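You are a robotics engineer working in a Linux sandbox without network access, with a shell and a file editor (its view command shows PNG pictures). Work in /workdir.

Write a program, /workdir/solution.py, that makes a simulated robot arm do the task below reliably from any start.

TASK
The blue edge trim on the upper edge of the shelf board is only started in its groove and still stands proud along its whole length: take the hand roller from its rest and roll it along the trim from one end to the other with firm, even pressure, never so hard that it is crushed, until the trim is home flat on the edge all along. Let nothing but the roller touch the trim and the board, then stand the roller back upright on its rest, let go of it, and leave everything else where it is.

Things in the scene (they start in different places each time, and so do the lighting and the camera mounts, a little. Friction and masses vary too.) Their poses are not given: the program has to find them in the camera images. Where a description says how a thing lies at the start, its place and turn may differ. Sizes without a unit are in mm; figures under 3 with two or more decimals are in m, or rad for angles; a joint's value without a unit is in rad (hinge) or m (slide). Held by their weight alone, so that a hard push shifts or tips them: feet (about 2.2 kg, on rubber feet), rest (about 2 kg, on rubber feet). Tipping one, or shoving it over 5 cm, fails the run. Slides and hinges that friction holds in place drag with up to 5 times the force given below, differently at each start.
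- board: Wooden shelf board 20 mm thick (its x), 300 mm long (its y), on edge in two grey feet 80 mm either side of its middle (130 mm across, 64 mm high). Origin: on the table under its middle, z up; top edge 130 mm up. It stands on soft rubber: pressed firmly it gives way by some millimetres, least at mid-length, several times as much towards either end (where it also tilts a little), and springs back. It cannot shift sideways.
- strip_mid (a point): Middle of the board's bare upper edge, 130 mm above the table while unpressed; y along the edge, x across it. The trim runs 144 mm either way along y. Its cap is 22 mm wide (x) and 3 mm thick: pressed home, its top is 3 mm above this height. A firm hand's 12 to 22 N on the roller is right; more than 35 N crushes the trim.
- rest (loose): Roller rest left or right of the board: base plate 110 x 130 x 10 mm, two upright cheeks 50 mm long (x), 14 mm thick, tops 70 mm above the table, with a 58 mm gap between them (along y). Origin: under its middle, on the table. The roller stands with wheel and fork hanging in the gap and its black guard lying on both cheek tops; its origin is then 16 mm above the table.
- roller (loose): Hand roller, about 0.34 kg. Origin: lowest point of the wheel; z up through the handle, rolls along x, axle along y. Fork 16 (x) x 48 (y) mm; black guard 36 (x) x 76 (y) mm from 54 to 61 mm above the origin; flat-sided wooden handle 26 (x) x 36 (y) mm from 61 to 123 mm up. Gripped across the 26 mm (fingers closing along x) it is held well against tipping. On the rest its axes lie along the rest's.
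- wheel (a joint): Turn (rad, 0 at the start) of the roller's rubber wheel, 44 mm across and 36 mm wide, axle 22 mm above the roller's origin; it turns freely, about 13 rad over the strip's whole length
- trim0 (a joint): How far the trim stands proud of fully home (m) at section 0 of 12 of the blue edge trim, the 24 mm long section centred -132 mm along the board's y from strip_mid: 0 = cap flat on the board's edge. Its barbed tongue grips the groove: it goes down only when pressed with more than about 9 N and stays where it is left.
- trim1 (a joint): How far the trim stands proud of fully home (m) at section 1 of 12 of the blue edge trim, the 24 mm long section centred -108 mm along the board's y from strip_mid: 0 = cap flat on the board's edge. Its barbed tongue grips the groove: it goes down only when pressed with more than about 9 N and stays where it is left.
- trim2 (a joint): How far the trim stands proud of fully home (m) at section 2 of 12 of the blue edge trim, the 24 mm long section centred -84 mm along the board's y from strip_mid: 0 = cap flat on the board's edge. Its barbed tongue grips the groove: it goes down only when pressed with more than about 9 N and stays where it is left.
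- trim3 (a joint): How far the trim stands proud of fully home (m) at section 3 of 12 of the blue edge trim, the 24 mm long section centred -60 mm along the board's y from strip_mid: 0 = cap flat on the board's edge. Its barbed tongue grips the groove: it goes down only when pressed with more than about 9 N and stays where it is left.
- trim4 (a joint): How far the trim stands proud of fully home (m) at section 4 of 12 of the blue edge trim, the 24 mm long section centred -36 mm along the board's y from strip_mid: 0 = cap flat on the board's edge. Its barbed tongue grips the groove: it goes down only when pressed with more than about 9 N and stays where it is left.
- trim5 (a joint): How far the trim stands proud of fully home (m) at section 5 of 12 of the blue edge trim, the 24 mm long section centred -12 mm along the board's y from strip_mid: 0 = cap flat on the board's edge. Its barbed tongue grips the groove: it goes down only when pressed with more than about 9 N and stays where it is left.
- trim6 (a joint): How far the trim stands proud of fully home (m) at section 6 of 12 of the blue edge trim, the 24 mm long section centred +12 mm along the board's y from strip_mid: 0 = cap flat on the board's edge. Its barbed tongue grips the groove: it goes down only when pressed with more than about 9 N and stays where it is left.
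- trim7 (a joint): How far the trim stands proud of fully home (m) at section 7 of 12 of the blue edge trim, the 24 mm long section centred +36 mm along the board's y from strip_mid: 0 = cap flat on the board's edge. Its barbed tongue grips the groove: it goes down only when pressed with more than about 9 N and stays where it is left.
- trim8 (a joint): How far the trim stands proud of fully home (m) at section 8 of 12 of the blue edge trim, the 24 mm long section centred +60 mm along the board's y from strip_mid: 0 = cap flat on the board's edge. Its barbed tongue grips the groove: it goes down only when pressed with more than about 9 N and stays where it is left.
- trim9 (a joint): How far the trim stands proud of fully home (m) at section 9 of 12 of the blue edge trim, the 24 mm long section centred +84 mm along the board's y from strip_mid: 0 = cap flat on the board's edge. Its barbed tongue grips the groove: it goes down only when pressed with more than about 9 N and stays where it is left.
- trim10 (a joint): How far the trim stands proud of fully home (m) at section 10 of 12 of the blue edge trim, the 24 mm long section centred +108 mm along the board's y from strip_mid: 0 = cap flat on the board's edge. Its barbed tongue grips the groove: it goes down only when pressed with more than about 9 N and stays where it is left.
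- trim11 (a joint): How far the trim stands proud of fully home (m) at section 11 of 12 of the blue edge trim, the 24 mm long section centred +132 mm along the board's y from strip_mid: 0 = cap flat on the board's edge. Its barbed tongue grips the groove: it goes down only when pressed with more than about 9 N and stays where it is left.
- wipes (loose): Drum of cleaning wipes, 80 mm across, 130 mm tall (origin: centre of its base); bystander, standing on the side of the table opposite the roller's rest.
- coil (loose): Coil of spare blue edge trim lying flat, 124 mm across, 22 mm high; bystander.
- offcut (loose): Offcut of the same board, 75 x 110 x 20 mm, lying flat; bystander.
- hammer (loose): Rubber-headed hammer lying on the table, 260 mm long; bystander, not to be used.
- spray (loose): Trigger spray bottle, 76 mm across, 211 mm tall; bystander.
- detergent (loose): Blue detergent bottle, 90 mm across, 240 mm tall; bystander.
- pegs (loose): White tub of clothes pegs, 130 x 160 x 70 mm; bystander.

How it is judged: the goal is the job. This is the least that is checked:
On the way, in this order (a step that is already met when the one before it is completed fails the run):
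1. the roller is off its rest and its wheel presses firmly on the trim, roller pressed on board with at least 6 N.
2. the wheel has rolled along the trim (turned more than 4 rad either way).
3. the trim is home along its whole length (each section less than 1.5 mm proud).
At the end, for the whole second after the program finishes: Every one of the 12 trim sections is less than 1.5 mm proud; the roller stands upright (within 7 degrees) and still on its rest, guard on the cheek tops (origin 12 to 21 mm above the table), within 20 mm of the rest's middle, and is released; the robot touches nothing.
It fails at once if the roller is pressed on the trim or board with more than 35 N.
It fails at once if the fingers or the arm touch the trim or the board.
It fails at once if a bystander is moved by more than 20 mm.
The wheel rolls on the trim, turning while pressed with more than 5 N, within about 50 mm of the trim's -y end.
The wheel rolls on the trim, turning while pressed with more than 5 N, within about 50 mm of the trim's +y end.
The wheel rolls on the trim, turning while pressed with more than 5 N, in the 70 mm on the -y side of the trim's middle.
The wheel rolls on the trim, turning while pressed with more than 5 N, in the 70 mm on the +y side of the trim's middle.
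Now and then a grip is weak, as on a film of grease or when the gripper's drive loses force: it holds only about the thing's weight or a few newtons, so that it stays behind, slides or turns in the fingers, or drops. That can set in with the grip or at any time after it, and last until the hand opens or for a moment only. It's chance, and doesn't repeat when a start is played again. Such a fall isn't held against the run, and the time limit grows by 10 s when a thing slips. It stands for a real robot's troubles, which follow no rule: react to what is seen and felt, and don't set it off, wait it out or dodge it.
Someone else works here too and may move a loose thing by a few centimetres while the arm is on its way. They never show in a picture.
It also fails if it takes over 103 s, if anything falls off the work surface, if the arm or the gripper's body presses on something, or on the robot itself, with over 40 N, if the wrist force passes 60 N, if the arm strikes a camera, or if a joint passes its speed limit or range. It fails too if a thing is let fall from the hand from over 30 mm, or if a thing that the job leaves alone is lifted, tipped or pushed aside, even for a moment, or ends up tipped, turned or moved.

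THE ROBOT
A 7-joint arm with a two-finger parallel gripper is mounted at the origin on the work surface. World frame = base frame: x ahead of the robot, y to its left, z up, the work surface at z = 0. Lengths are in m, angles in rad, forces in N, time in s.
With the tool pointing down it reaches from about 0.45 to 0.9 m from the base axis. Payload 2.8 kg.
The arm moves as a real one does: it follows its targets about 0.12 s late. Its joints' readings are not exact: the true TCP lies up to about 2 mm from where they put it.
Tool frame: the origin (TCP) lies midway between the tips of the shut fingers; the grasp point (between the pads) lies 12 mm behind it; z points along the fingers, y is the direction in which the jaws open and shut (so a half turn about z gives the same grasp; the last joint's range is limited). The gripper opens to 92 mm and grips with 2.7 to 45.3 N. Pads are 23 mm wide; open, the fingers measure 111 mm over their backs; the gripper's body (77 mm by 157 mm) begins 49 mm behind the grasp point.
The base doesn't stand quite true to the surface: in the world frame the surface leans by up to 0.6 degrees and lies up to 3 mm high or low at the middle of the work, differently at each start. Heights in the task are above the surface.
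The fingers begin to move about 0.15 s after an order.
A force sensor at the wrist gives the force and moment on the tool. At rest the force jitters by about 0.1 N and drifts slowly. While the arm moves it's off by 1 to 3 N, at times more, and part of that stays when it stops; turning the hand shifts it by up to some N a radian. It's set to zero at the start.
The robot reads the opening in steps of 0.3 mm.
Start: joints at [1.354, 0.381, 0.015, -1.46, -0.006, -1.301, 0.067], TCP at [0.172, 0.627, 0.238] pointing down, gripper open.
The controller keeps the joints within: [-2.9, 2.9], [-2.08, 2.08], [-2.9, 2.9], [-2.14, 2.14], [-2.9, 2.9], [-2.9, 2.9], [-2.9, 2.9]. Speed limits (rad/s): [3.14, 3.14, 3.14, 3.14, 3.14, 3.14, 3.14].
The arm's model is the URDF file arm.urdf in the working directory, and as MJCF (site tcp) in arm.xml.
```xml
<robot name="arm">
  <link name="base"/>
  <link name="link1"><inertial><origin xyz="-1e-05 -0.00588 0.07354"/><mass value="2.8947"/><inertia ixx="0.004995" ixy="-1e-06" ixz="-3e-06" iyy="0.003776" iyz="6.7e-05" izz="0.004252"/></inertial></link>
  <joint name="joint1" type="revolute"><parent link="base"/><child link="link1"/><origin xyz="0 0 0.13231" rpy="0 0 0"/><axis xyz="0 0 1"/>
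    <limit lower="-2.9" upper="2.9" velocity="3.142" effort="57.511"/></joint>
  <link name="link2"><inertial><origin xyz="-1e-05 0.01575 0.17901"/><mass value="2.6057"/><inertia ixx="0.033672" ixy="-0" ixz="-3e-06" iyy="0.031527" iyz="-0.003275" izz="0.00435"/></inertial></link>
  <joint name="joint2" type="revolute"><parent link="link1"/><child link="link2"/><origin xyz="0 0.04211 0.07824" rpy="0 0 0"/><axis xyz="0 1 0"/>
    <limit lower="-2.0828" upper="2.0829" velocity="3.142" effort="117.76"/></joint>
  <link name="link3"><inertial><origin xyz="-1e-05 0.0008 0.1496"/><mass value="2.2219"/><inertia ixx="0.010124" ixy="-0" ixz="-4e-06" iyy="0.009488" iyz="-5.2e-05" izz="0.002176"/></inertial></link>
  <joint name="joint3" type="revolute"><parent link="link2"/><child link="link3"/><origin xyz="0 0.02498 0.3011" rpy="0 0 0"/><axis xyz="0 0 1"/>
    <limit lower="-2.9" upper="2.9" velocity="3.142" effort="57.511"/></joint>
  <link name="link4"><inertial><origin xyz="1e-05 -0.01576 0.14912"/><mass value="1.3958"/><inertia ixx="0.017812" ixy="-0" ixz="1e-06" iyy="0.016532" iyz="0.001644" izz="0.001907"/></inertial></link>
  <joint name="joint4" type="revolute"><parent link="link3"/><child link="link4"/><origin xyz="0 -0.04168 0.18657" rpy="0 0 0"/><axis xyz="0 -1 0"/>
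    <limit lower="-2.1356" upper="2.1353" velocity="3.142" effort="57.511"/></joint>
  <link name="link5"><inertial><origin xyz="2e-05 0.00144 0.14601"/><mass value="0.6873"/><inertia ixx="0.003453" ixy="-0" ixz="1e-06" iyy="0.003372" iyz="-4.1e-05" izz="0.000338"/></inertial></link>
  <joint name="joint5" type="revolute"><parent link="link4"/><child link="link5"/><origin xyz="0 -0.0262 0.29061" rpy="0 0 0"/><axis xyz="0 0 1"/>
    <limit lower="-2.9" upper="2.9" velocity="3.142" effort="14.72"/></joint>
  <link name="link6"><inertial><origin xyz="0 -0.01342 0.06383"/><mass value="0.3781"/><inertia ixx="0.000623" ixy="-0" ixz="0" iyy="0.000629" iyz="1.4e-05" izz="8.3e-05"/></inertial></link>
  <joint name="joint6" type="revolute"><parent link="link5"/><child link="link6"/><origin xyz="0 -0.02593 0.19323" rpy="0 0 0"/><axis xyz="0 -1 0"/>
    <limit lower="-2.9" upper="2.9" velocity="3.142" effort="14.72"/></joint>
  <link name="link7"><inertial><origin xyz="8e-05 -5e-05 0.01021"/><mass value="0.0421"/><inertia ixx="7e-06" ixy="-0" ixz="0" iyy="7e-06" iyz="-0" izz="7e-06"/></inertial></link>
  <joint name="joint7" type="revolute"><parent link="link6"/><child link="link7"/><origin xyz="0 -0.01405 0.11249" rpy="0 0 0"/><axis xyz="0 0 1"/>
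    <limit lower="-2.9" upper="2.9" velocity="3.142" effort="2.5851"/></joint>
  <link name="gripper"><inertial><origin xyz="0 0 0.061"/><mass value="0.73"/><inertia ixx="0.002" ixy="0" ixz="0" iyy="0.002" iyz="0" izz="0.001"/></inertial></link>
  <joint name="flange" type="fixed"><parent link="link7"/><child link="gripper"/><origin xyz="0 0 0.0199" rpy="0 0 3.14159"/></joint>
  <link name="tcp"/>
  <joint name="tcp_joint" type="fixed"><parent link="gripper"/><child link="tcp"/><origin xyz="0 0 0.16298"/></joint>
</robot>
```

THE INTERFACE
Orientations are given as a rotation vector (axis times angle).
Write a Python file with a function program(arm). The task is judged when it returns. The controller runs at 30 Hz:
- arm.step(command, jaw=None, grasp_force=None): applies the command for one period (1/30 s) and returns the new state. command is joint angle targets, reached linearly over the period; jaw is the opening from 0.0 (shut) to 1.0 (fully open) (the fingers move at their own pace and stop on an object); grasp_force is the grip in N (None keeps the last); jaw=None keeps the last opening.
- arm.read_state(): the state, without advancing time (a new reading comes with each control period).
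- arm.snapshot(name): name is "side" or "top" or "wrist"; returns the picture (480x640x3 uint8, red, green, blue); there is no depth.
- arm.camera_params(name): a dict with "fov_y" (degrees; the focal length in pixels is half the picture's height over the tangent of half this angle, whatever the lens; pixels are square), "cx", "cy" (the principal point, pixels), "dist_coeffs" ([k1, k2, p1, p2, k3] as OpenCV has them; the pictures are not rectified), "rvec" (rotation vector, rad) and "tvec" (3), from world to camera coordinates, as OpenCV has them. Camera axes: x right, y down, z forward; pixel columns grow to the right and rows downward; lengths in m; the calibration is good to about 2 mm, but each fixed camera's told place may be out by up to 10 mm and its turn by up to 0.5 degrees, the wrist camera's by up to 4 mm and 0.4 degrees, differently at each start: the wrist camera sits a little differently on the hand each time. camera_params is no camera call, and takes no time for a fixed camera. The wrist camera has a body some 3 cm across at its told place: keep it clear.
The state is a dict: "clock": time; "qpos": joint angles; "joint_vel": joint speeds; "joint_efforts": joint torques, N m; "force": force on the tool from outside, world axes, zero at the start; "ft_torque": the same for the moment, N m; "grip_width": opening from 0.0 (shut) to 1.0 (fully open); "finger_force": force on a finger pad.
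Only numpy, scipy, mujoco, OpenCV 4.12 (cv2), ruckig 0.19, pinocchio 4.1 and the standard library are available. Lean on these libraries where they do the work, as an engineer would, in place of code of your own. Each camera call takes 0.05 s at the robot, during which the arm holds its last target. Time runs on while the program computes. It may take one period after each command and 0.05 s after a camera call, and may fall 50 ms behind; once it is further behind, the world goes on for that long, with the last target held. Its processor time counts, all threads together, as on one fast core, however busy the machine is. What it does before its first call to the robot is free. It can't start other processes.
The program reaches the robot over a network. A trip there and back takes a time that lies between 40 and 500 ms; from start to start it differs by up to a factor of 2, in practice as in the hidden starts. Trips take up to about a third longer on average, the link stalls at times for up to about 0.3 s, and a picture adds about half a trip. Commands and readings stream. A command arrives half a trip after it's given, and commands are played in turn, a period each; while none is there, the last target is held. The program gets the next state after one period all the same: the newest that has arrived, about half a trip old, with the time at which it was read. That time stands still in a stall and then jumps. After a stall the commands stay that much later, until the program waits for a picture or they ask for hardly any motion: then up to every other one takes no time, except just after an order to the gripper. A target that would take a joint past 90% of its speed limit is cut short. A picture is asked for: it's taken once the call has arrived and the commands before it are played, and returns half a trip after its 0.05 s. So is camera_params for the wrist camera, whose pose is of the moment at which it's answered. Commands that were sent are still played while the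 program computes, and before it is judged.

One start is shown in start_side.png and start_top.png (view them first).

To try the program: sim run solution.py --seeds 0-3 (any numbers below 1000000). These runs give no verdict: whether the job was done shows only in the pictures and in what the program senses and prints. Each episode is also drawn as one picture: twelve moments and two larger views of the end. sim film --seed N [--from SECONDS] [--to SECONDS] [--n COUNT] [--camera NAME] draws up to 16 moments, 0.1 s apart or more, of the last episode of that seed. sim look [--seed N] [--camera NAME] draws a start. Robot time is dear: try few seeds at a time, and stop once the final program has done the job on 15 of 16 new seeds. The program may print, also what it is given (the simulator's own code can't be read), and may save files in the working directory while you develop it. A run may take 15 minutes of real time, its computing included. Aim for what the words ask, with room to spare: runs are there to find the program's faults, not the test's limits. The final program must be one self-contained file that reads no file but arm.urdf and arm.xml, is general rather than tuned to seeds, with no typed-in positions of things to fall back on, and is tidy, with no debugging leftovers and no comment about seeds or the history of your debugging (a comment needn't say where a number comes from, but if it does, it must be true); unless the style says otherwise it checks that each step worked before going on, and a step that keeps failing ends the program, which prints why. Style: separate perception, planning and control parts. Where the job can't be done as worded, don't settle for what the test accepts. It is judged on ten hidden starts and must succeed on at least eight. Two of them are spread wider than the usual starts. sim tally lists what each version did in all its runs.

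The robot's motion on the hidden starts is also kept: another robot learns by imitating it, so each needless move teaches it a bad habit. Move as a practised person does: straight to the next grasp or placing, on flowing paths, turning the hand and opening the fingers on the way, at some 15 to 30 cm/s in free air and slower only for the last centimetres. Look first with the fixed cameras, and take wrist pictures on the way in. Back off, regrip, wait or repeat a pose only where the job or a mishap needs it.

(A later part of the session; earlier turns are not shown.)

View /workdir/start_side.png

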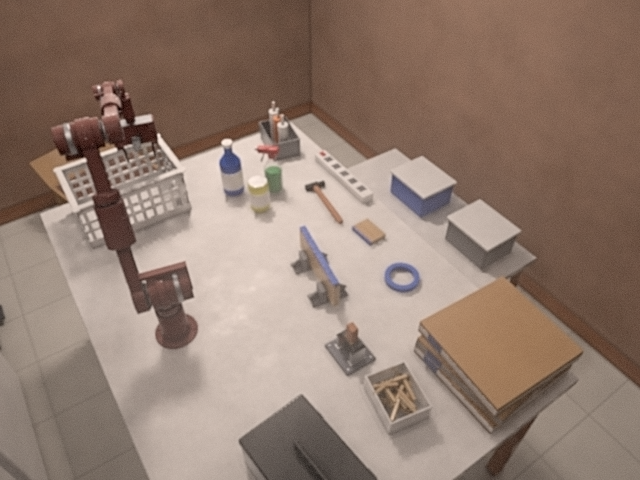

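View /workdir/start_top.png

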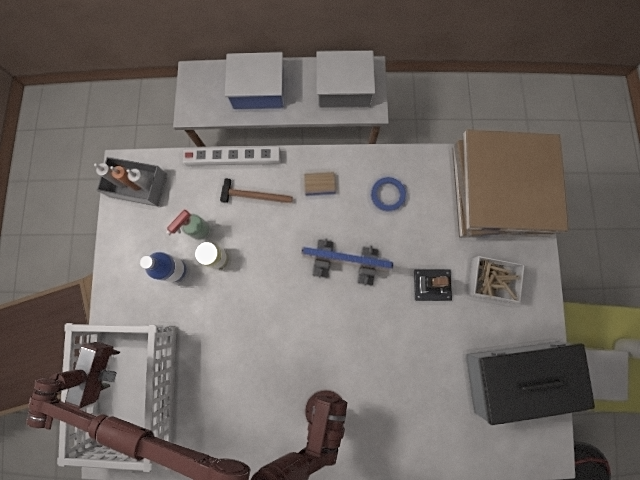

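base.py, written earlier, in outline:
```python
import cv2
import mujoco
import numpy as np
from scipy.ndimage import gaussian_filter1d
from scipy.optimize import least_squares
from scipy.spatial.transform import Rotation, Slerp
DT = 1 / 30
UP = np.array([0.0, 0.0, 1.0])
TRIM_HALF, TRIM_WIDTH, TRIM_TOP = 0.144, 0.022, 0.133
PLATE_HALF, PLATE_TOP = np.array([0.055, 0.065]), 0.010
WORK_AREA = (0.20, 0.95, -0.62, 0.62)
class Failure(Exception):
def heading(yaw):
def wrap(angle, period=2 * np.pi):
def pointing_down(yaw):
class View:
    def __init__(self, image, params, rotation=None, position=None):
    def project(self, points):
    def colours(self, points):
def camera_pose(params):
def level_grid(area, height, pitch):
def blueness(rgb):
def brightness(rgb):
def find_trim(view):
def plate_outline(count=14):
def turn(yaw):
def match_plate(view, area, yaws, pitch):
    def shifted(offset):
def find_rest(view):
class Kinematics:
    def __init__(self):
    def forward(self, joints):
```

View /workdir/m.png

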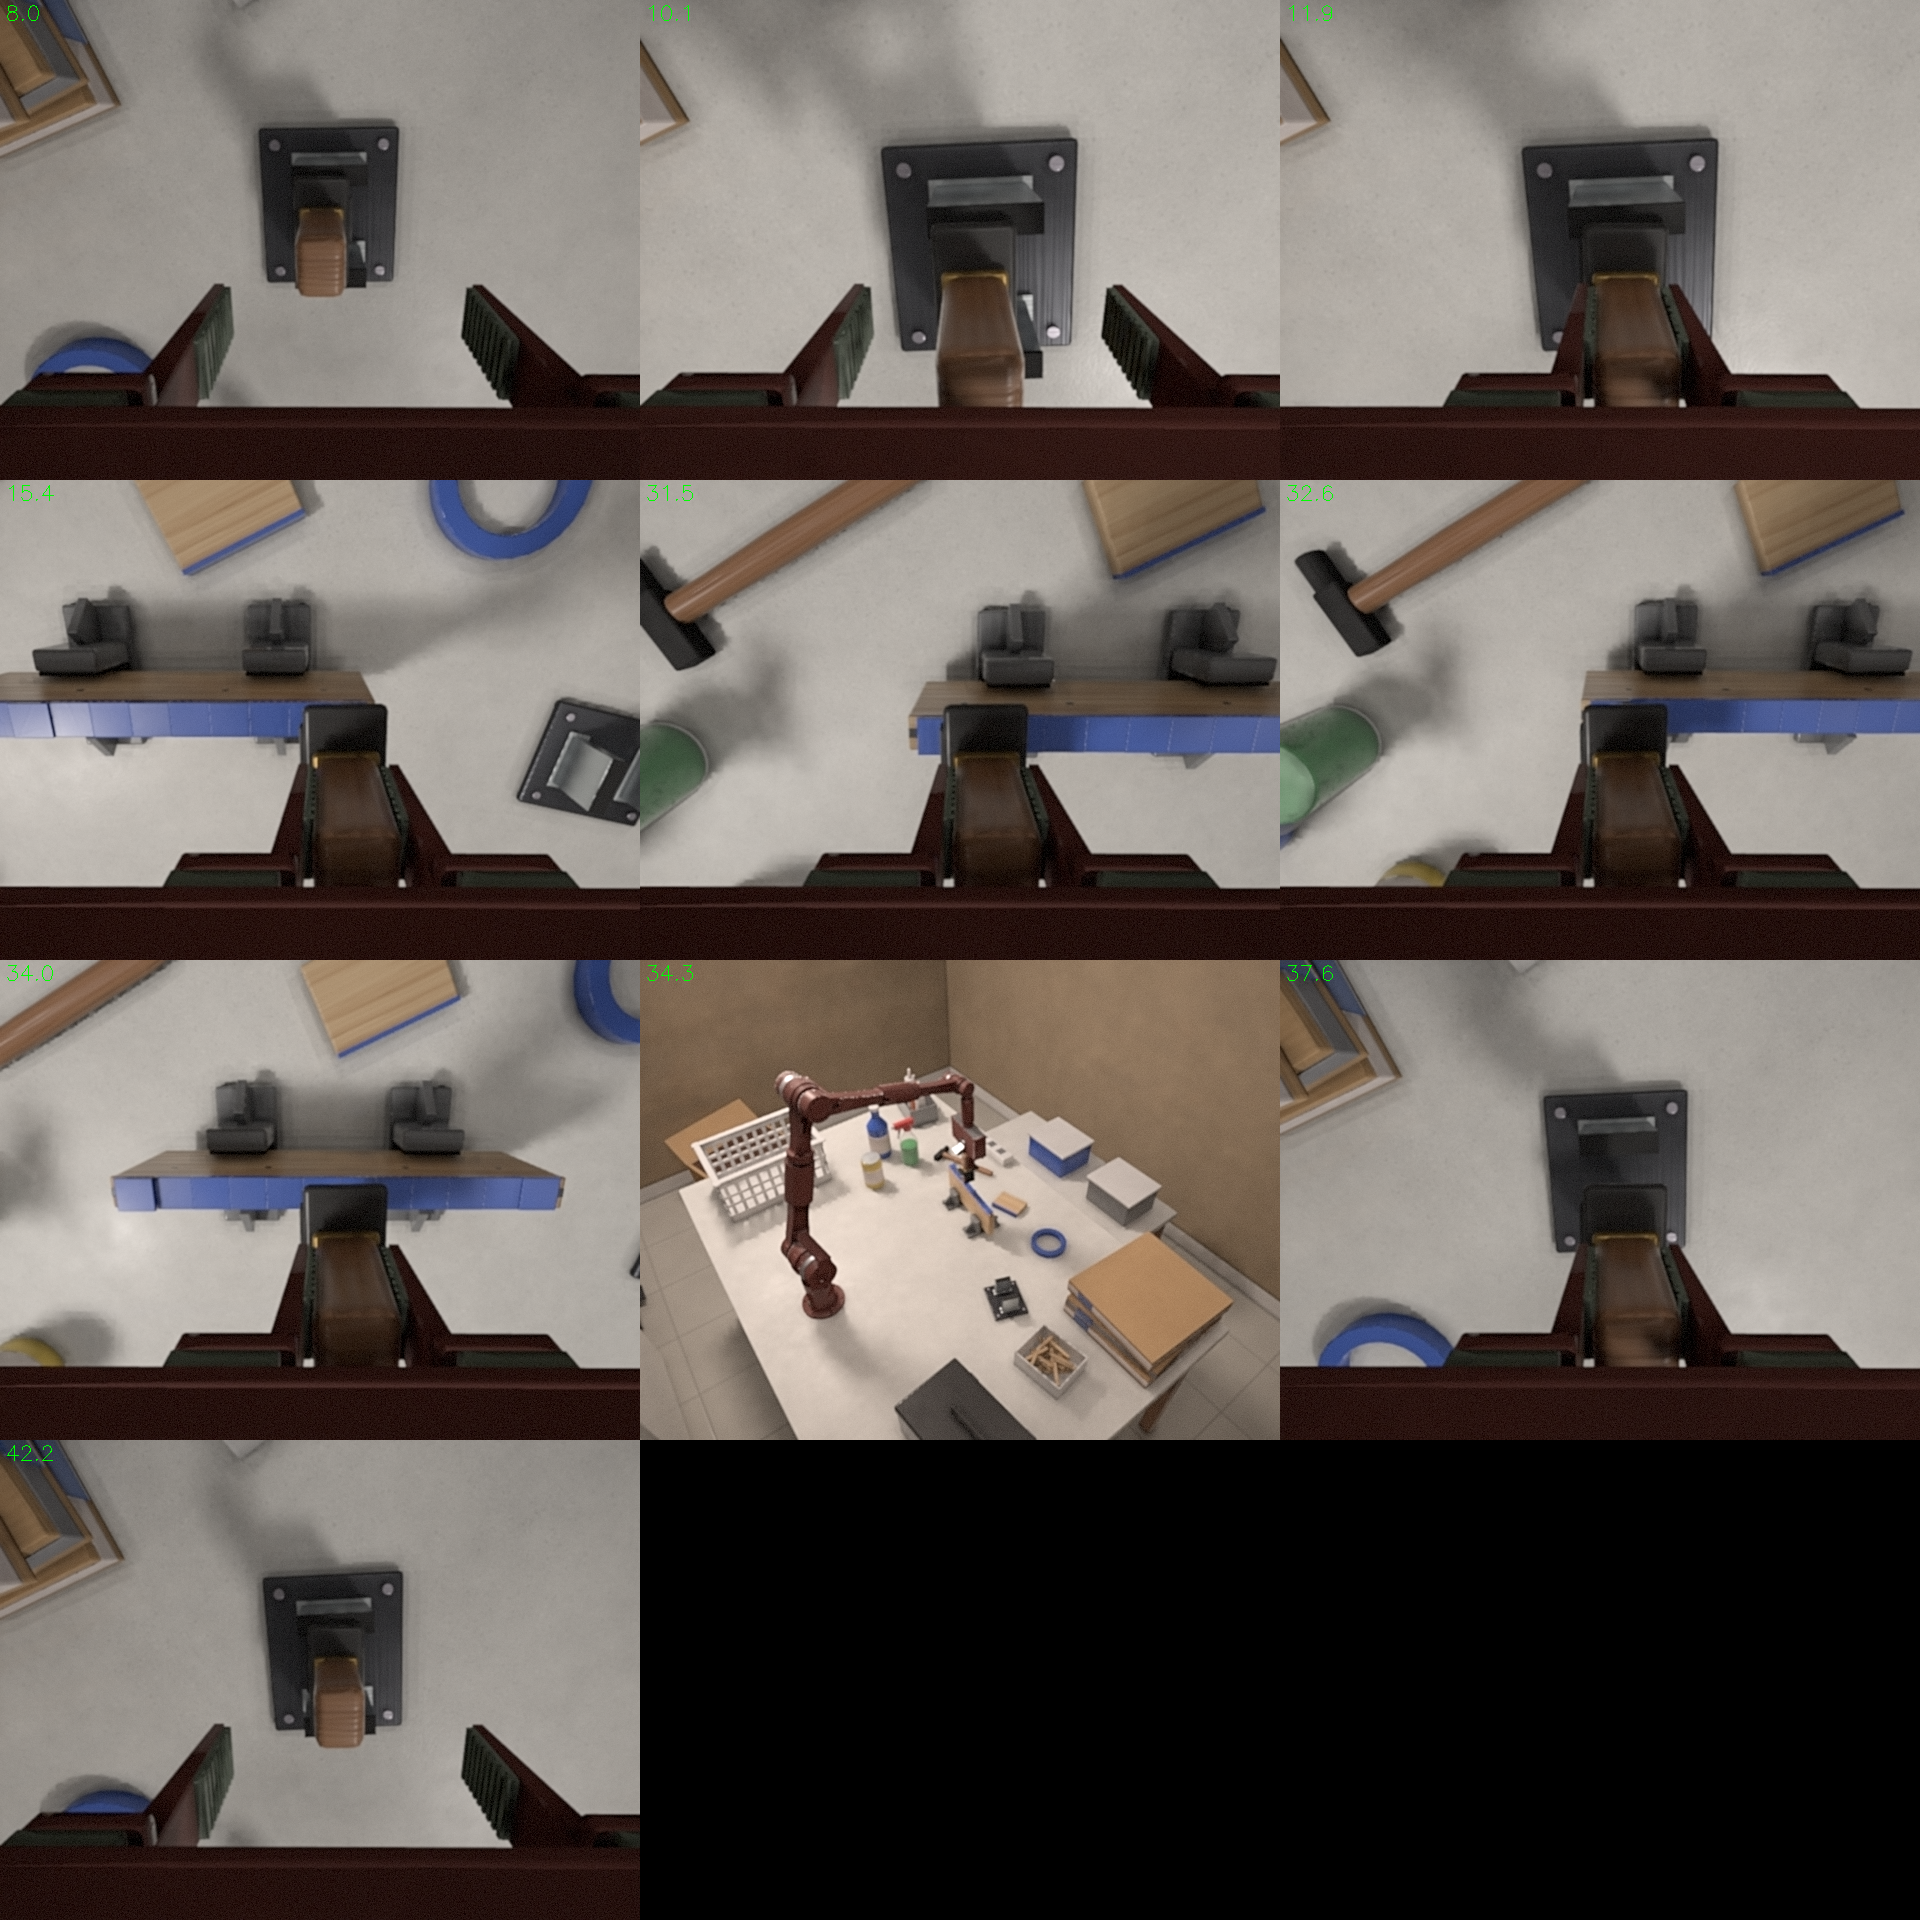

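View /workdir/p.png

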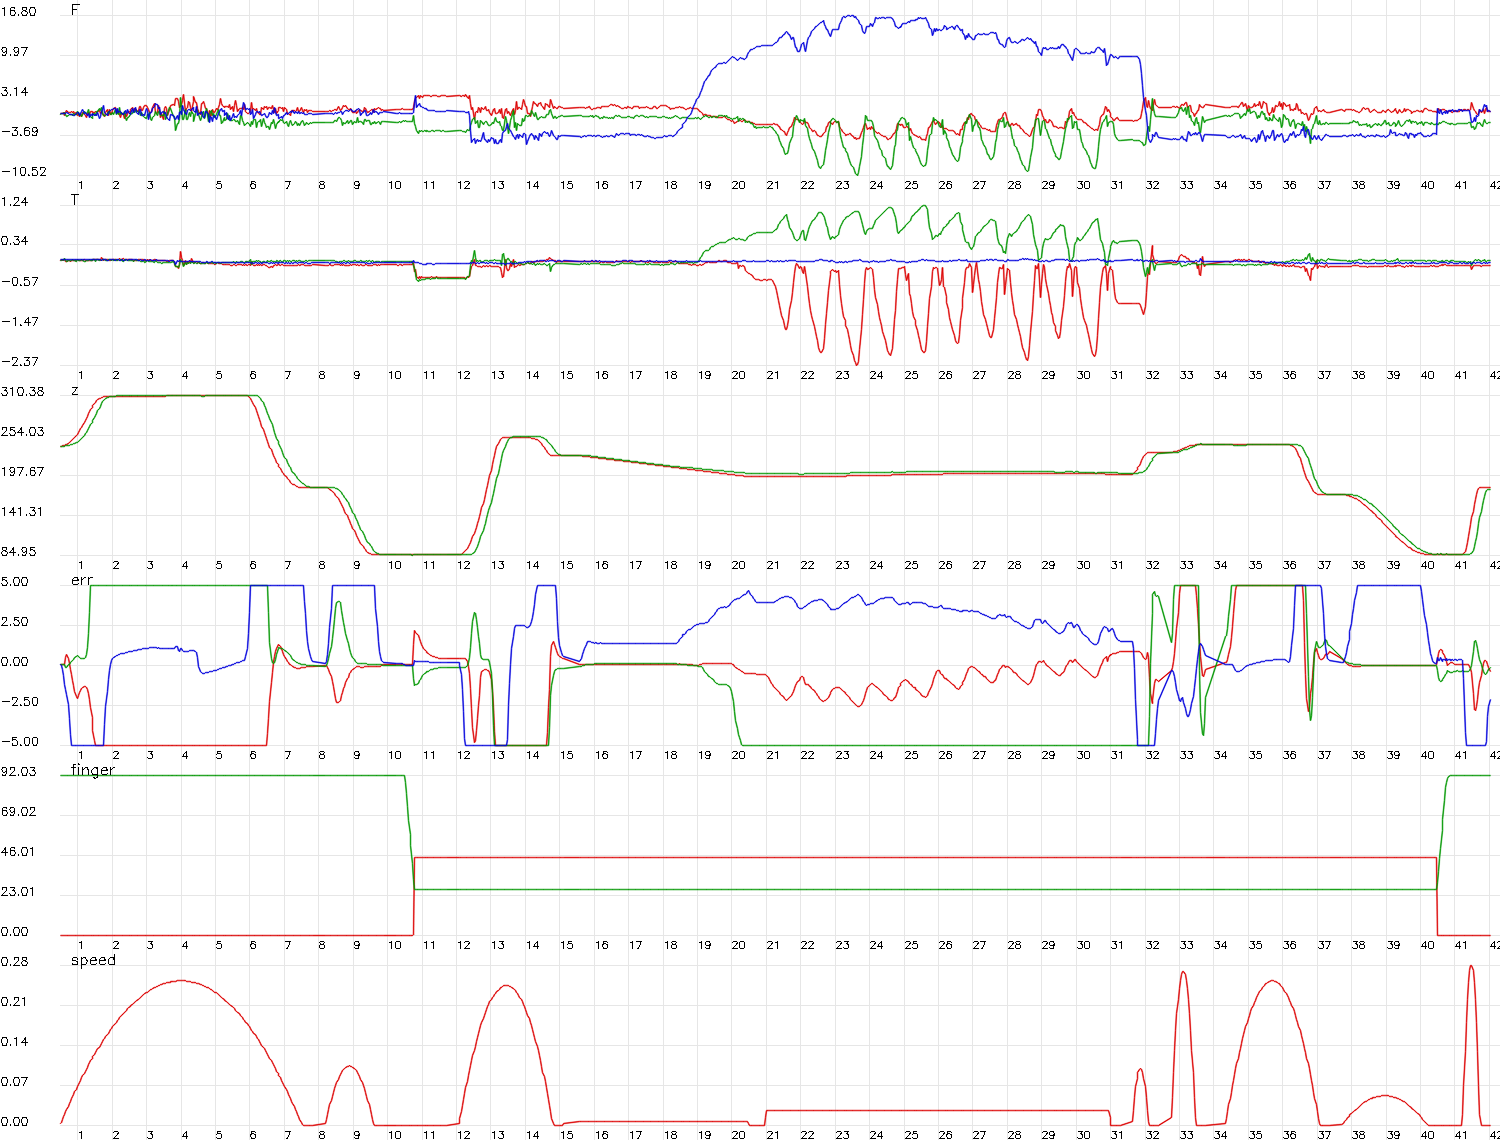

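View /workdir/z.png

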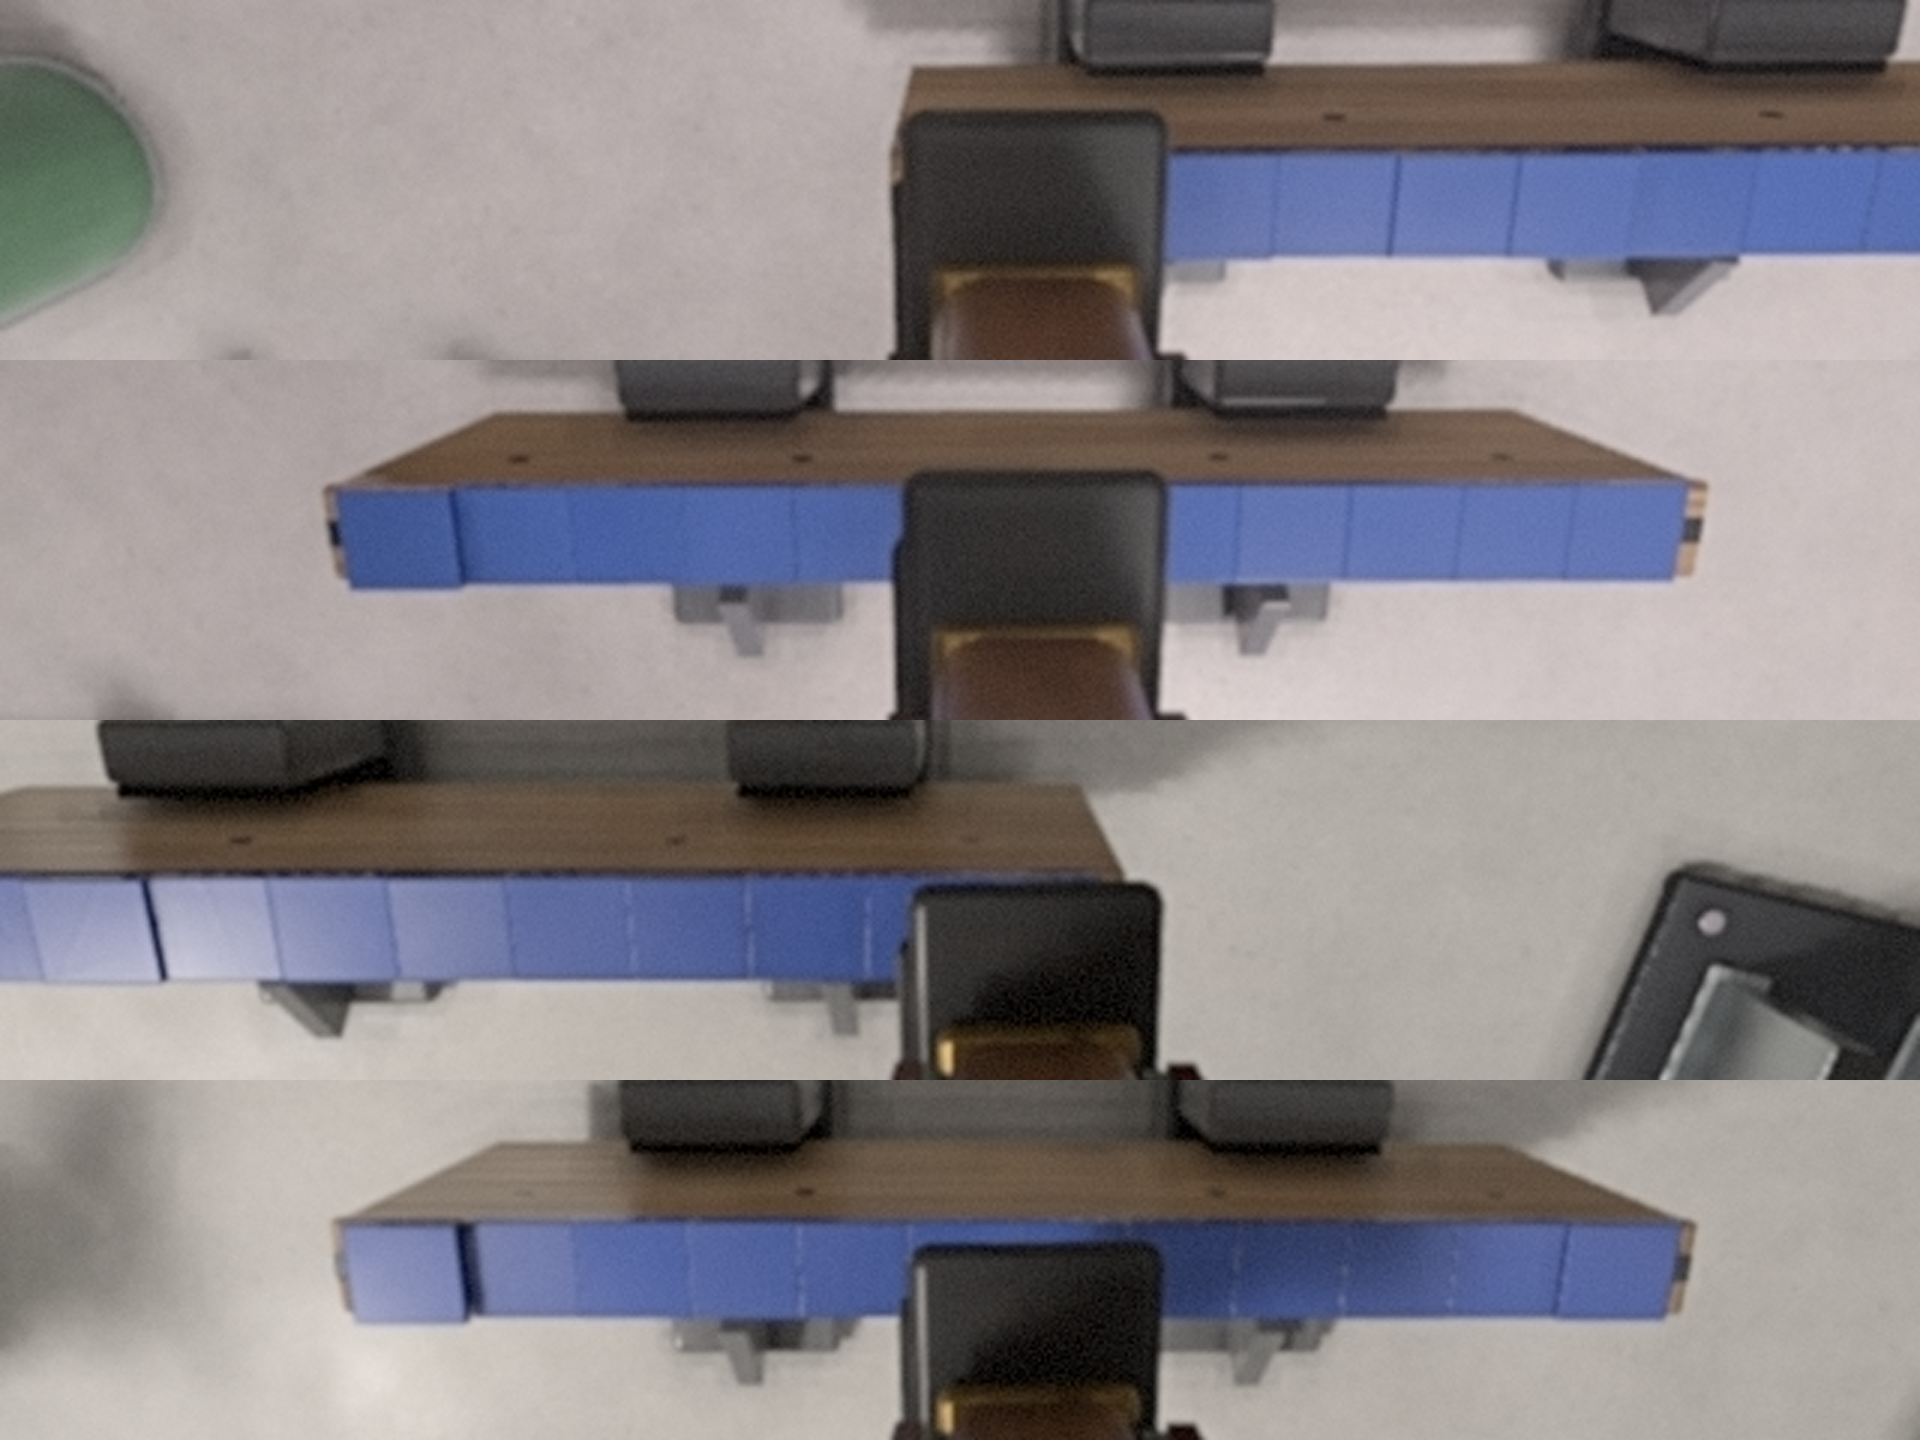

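```bash
cd /workdir; python3 -c "
import pickle,cv2,numpy as np
o=[]
for f in ('801001','545900'):
    L,I,P=pickle.load(open('d/r_%s.pkl'%f,'rb'))
    for k in (1,4):
        a=I[k][1][190:320,280:410]; x=cv2.GaussianBlur(a.astype(np.float32),(0,0),.7);R,G,B=x[...,0],x[...,1],x[...,2]
        g=lambda v:cv2.cvtColor(np.clip(v,0,255).astype(np.uint8),8)
        o.append(cv2.resize(np.hstack([np.clip(a[...,::-1]*1.6,0,255).astype(np.uint8),g((R-B)*4+30),g((G-B)*6+30)]),None,fx=3.5,fy=3.5,interpolation=cv2.INTER_NEAREST))
cv2.imwrite('z.png',np.vstack(o))"
cat > t3.py <<'E'
from base import *
import pickle
np.set_printoptions(precision=4,suppress=True,linewidth=200)
K=Kinematics()
for f in ('801001','545900'):
    L,I,P=pickle.load(open('d/r_%s.pkl'%f,'rb'))
    for p,s in P['wrist']:
        r,c=camera_pose(p); x,R=K.forward(s['qpos']); print(R.T@(c-x),Rotation.from_matrix(R.T@r).as_rotvec(),R[:,2],s['force'])
    t=np.array([l[2]['clock'] for l in L]); print((np.diff(t)==0).sum(),len(t))
E
python3 t3.py
```

View /workdir/z.png

```text
[ 0.0781 -0.0097 -0.1429] [-0.2356 -0.2361  1.5585] [-0.0008  0.0001 -1.    ] [ 0.3312 -0.0974  0.1331]
[ 0.0781 -0.0097 -0.1429] [-0.2356 -0.2361  1.5585] [ 0.0001  0.0001 -1.    ] [0.4092 0.0309 0.0115]
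[ 0.0781 -0.0097 -0.1429] [-0.2356 -0.2361  1.5585] [ 0.0002  0.0002 -1.    ] [ 0.4115 -0.0522  0.1653]
[ 0.0781 -0.0097 -0.1429] [-0.2356 -0.2361  1.5585] [ 0.003  -0.0031 -1.    ] [ 2.7759 -0.3734 -0.5387]
[ 0.0781 -0.0097 -0.1429] [-0.2356 -0.2361  1.5585] [-0.0002  0.0001 -1.    ] [ 0.4172  1.5289 -3.1523]
[ 0.0781 -0.0097 -0.1429] [-0.2356 -0.2361  1.5584] [ 0.0046 -0.0013 -1.    ] [ 0.0505  1.8157 10.4959]
[ 0.0781 -0.0097 -0.1429] [-0.2356 -0.2361  1.5585] [-0.003   0.0003 -1.    ] [ 0.6006  0.9051 -3.5493]
[ 0.0781 -0.0097 -0.1429] [-0.2356 -0.2361  1.5584] [-0.0025  0.0003 -1.    ] [ 0.2757  1.2527 -3.6793]
[ 0.0781 -0.0097 -0.1429] [-0.2356 -0.2361  1.5585] [ 0.0002  0.0001 -1.    ] [ 0.2398  0.304  -3.4075]
[ 0.0781 -0.0097 -0.1429] [-0.2356 -0.2361  1.5585] [-0.0003 -0.0004 -1.    ] [ 0.3417  0.1116 -0.3638]
7 1026
[ 0.0781 -0.0097 -0.1429] [-0.2356 -0.2361  1.5585] [-0.0036  0.0007 -1.    ] [-0.0454 -0.0881  0.0334]
[ 0.0781 -0.0097 -0.1429] [-0.2356 -0.2361  1.5585] [ 0.0001 -0.0001 -1.    ] [ 0.3863 -1.6038  0.0147]
[ 0.0781 -0.0097 -0.1429] [-0.2356 -0.2361  1.5585] [ 0.0002 -0.0002 -1.    ] [ 0.7381 -1.5382  0.1031]
[ 0.0781 -0.0097 -0.1429] [-0.2356 -0.2361  1.5585] [ 0.0006 -0.0006 -1.    ] [ 2.9408 -2.9637  0.2964]
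[ 0.0781 -0.0097 -0.1429] [-0.2356 -0.2361  1.5585] [ 0.0001 -0.0001 -1.    ] [ 0.8377 -0.461  -3.8946]
[ 0.0781 -0.0097 -0.1429] [-0.2356 -0.2361  1.5585] [ 0.0016 -0.0092 -1.    ] [-1.223  -4.5978  9.7348]
[ 0.0781 -0.0098 -0.1429] [-0.2356 -0.2361  1.5584] [-0.0005  0.0005 -1.    ] [ 1.0656 -0.5608 -4.3511]
[ 0.0781 -0.0098 -0.1429] [-0.2355 -0.2361  1.5584] [ 0.002   0.0011 -1.    ] [ 0.9781 -0.3718 -3.6077]
[ 0.0781 -0.0097 -0.1429] [-0.2356 -0.2361  1.5585] [ 0.0002  0.0002 -1.    ] [ 0.4715 -1.8217 -3.7847]
[ 0.0781 -0.0097 -0.1429] [-0.2356 -0.2361  1.5585] [-0.0012  0.0005 -1.    ] [ 0.2349 -1.7843 -0.1261]
2 1159
```

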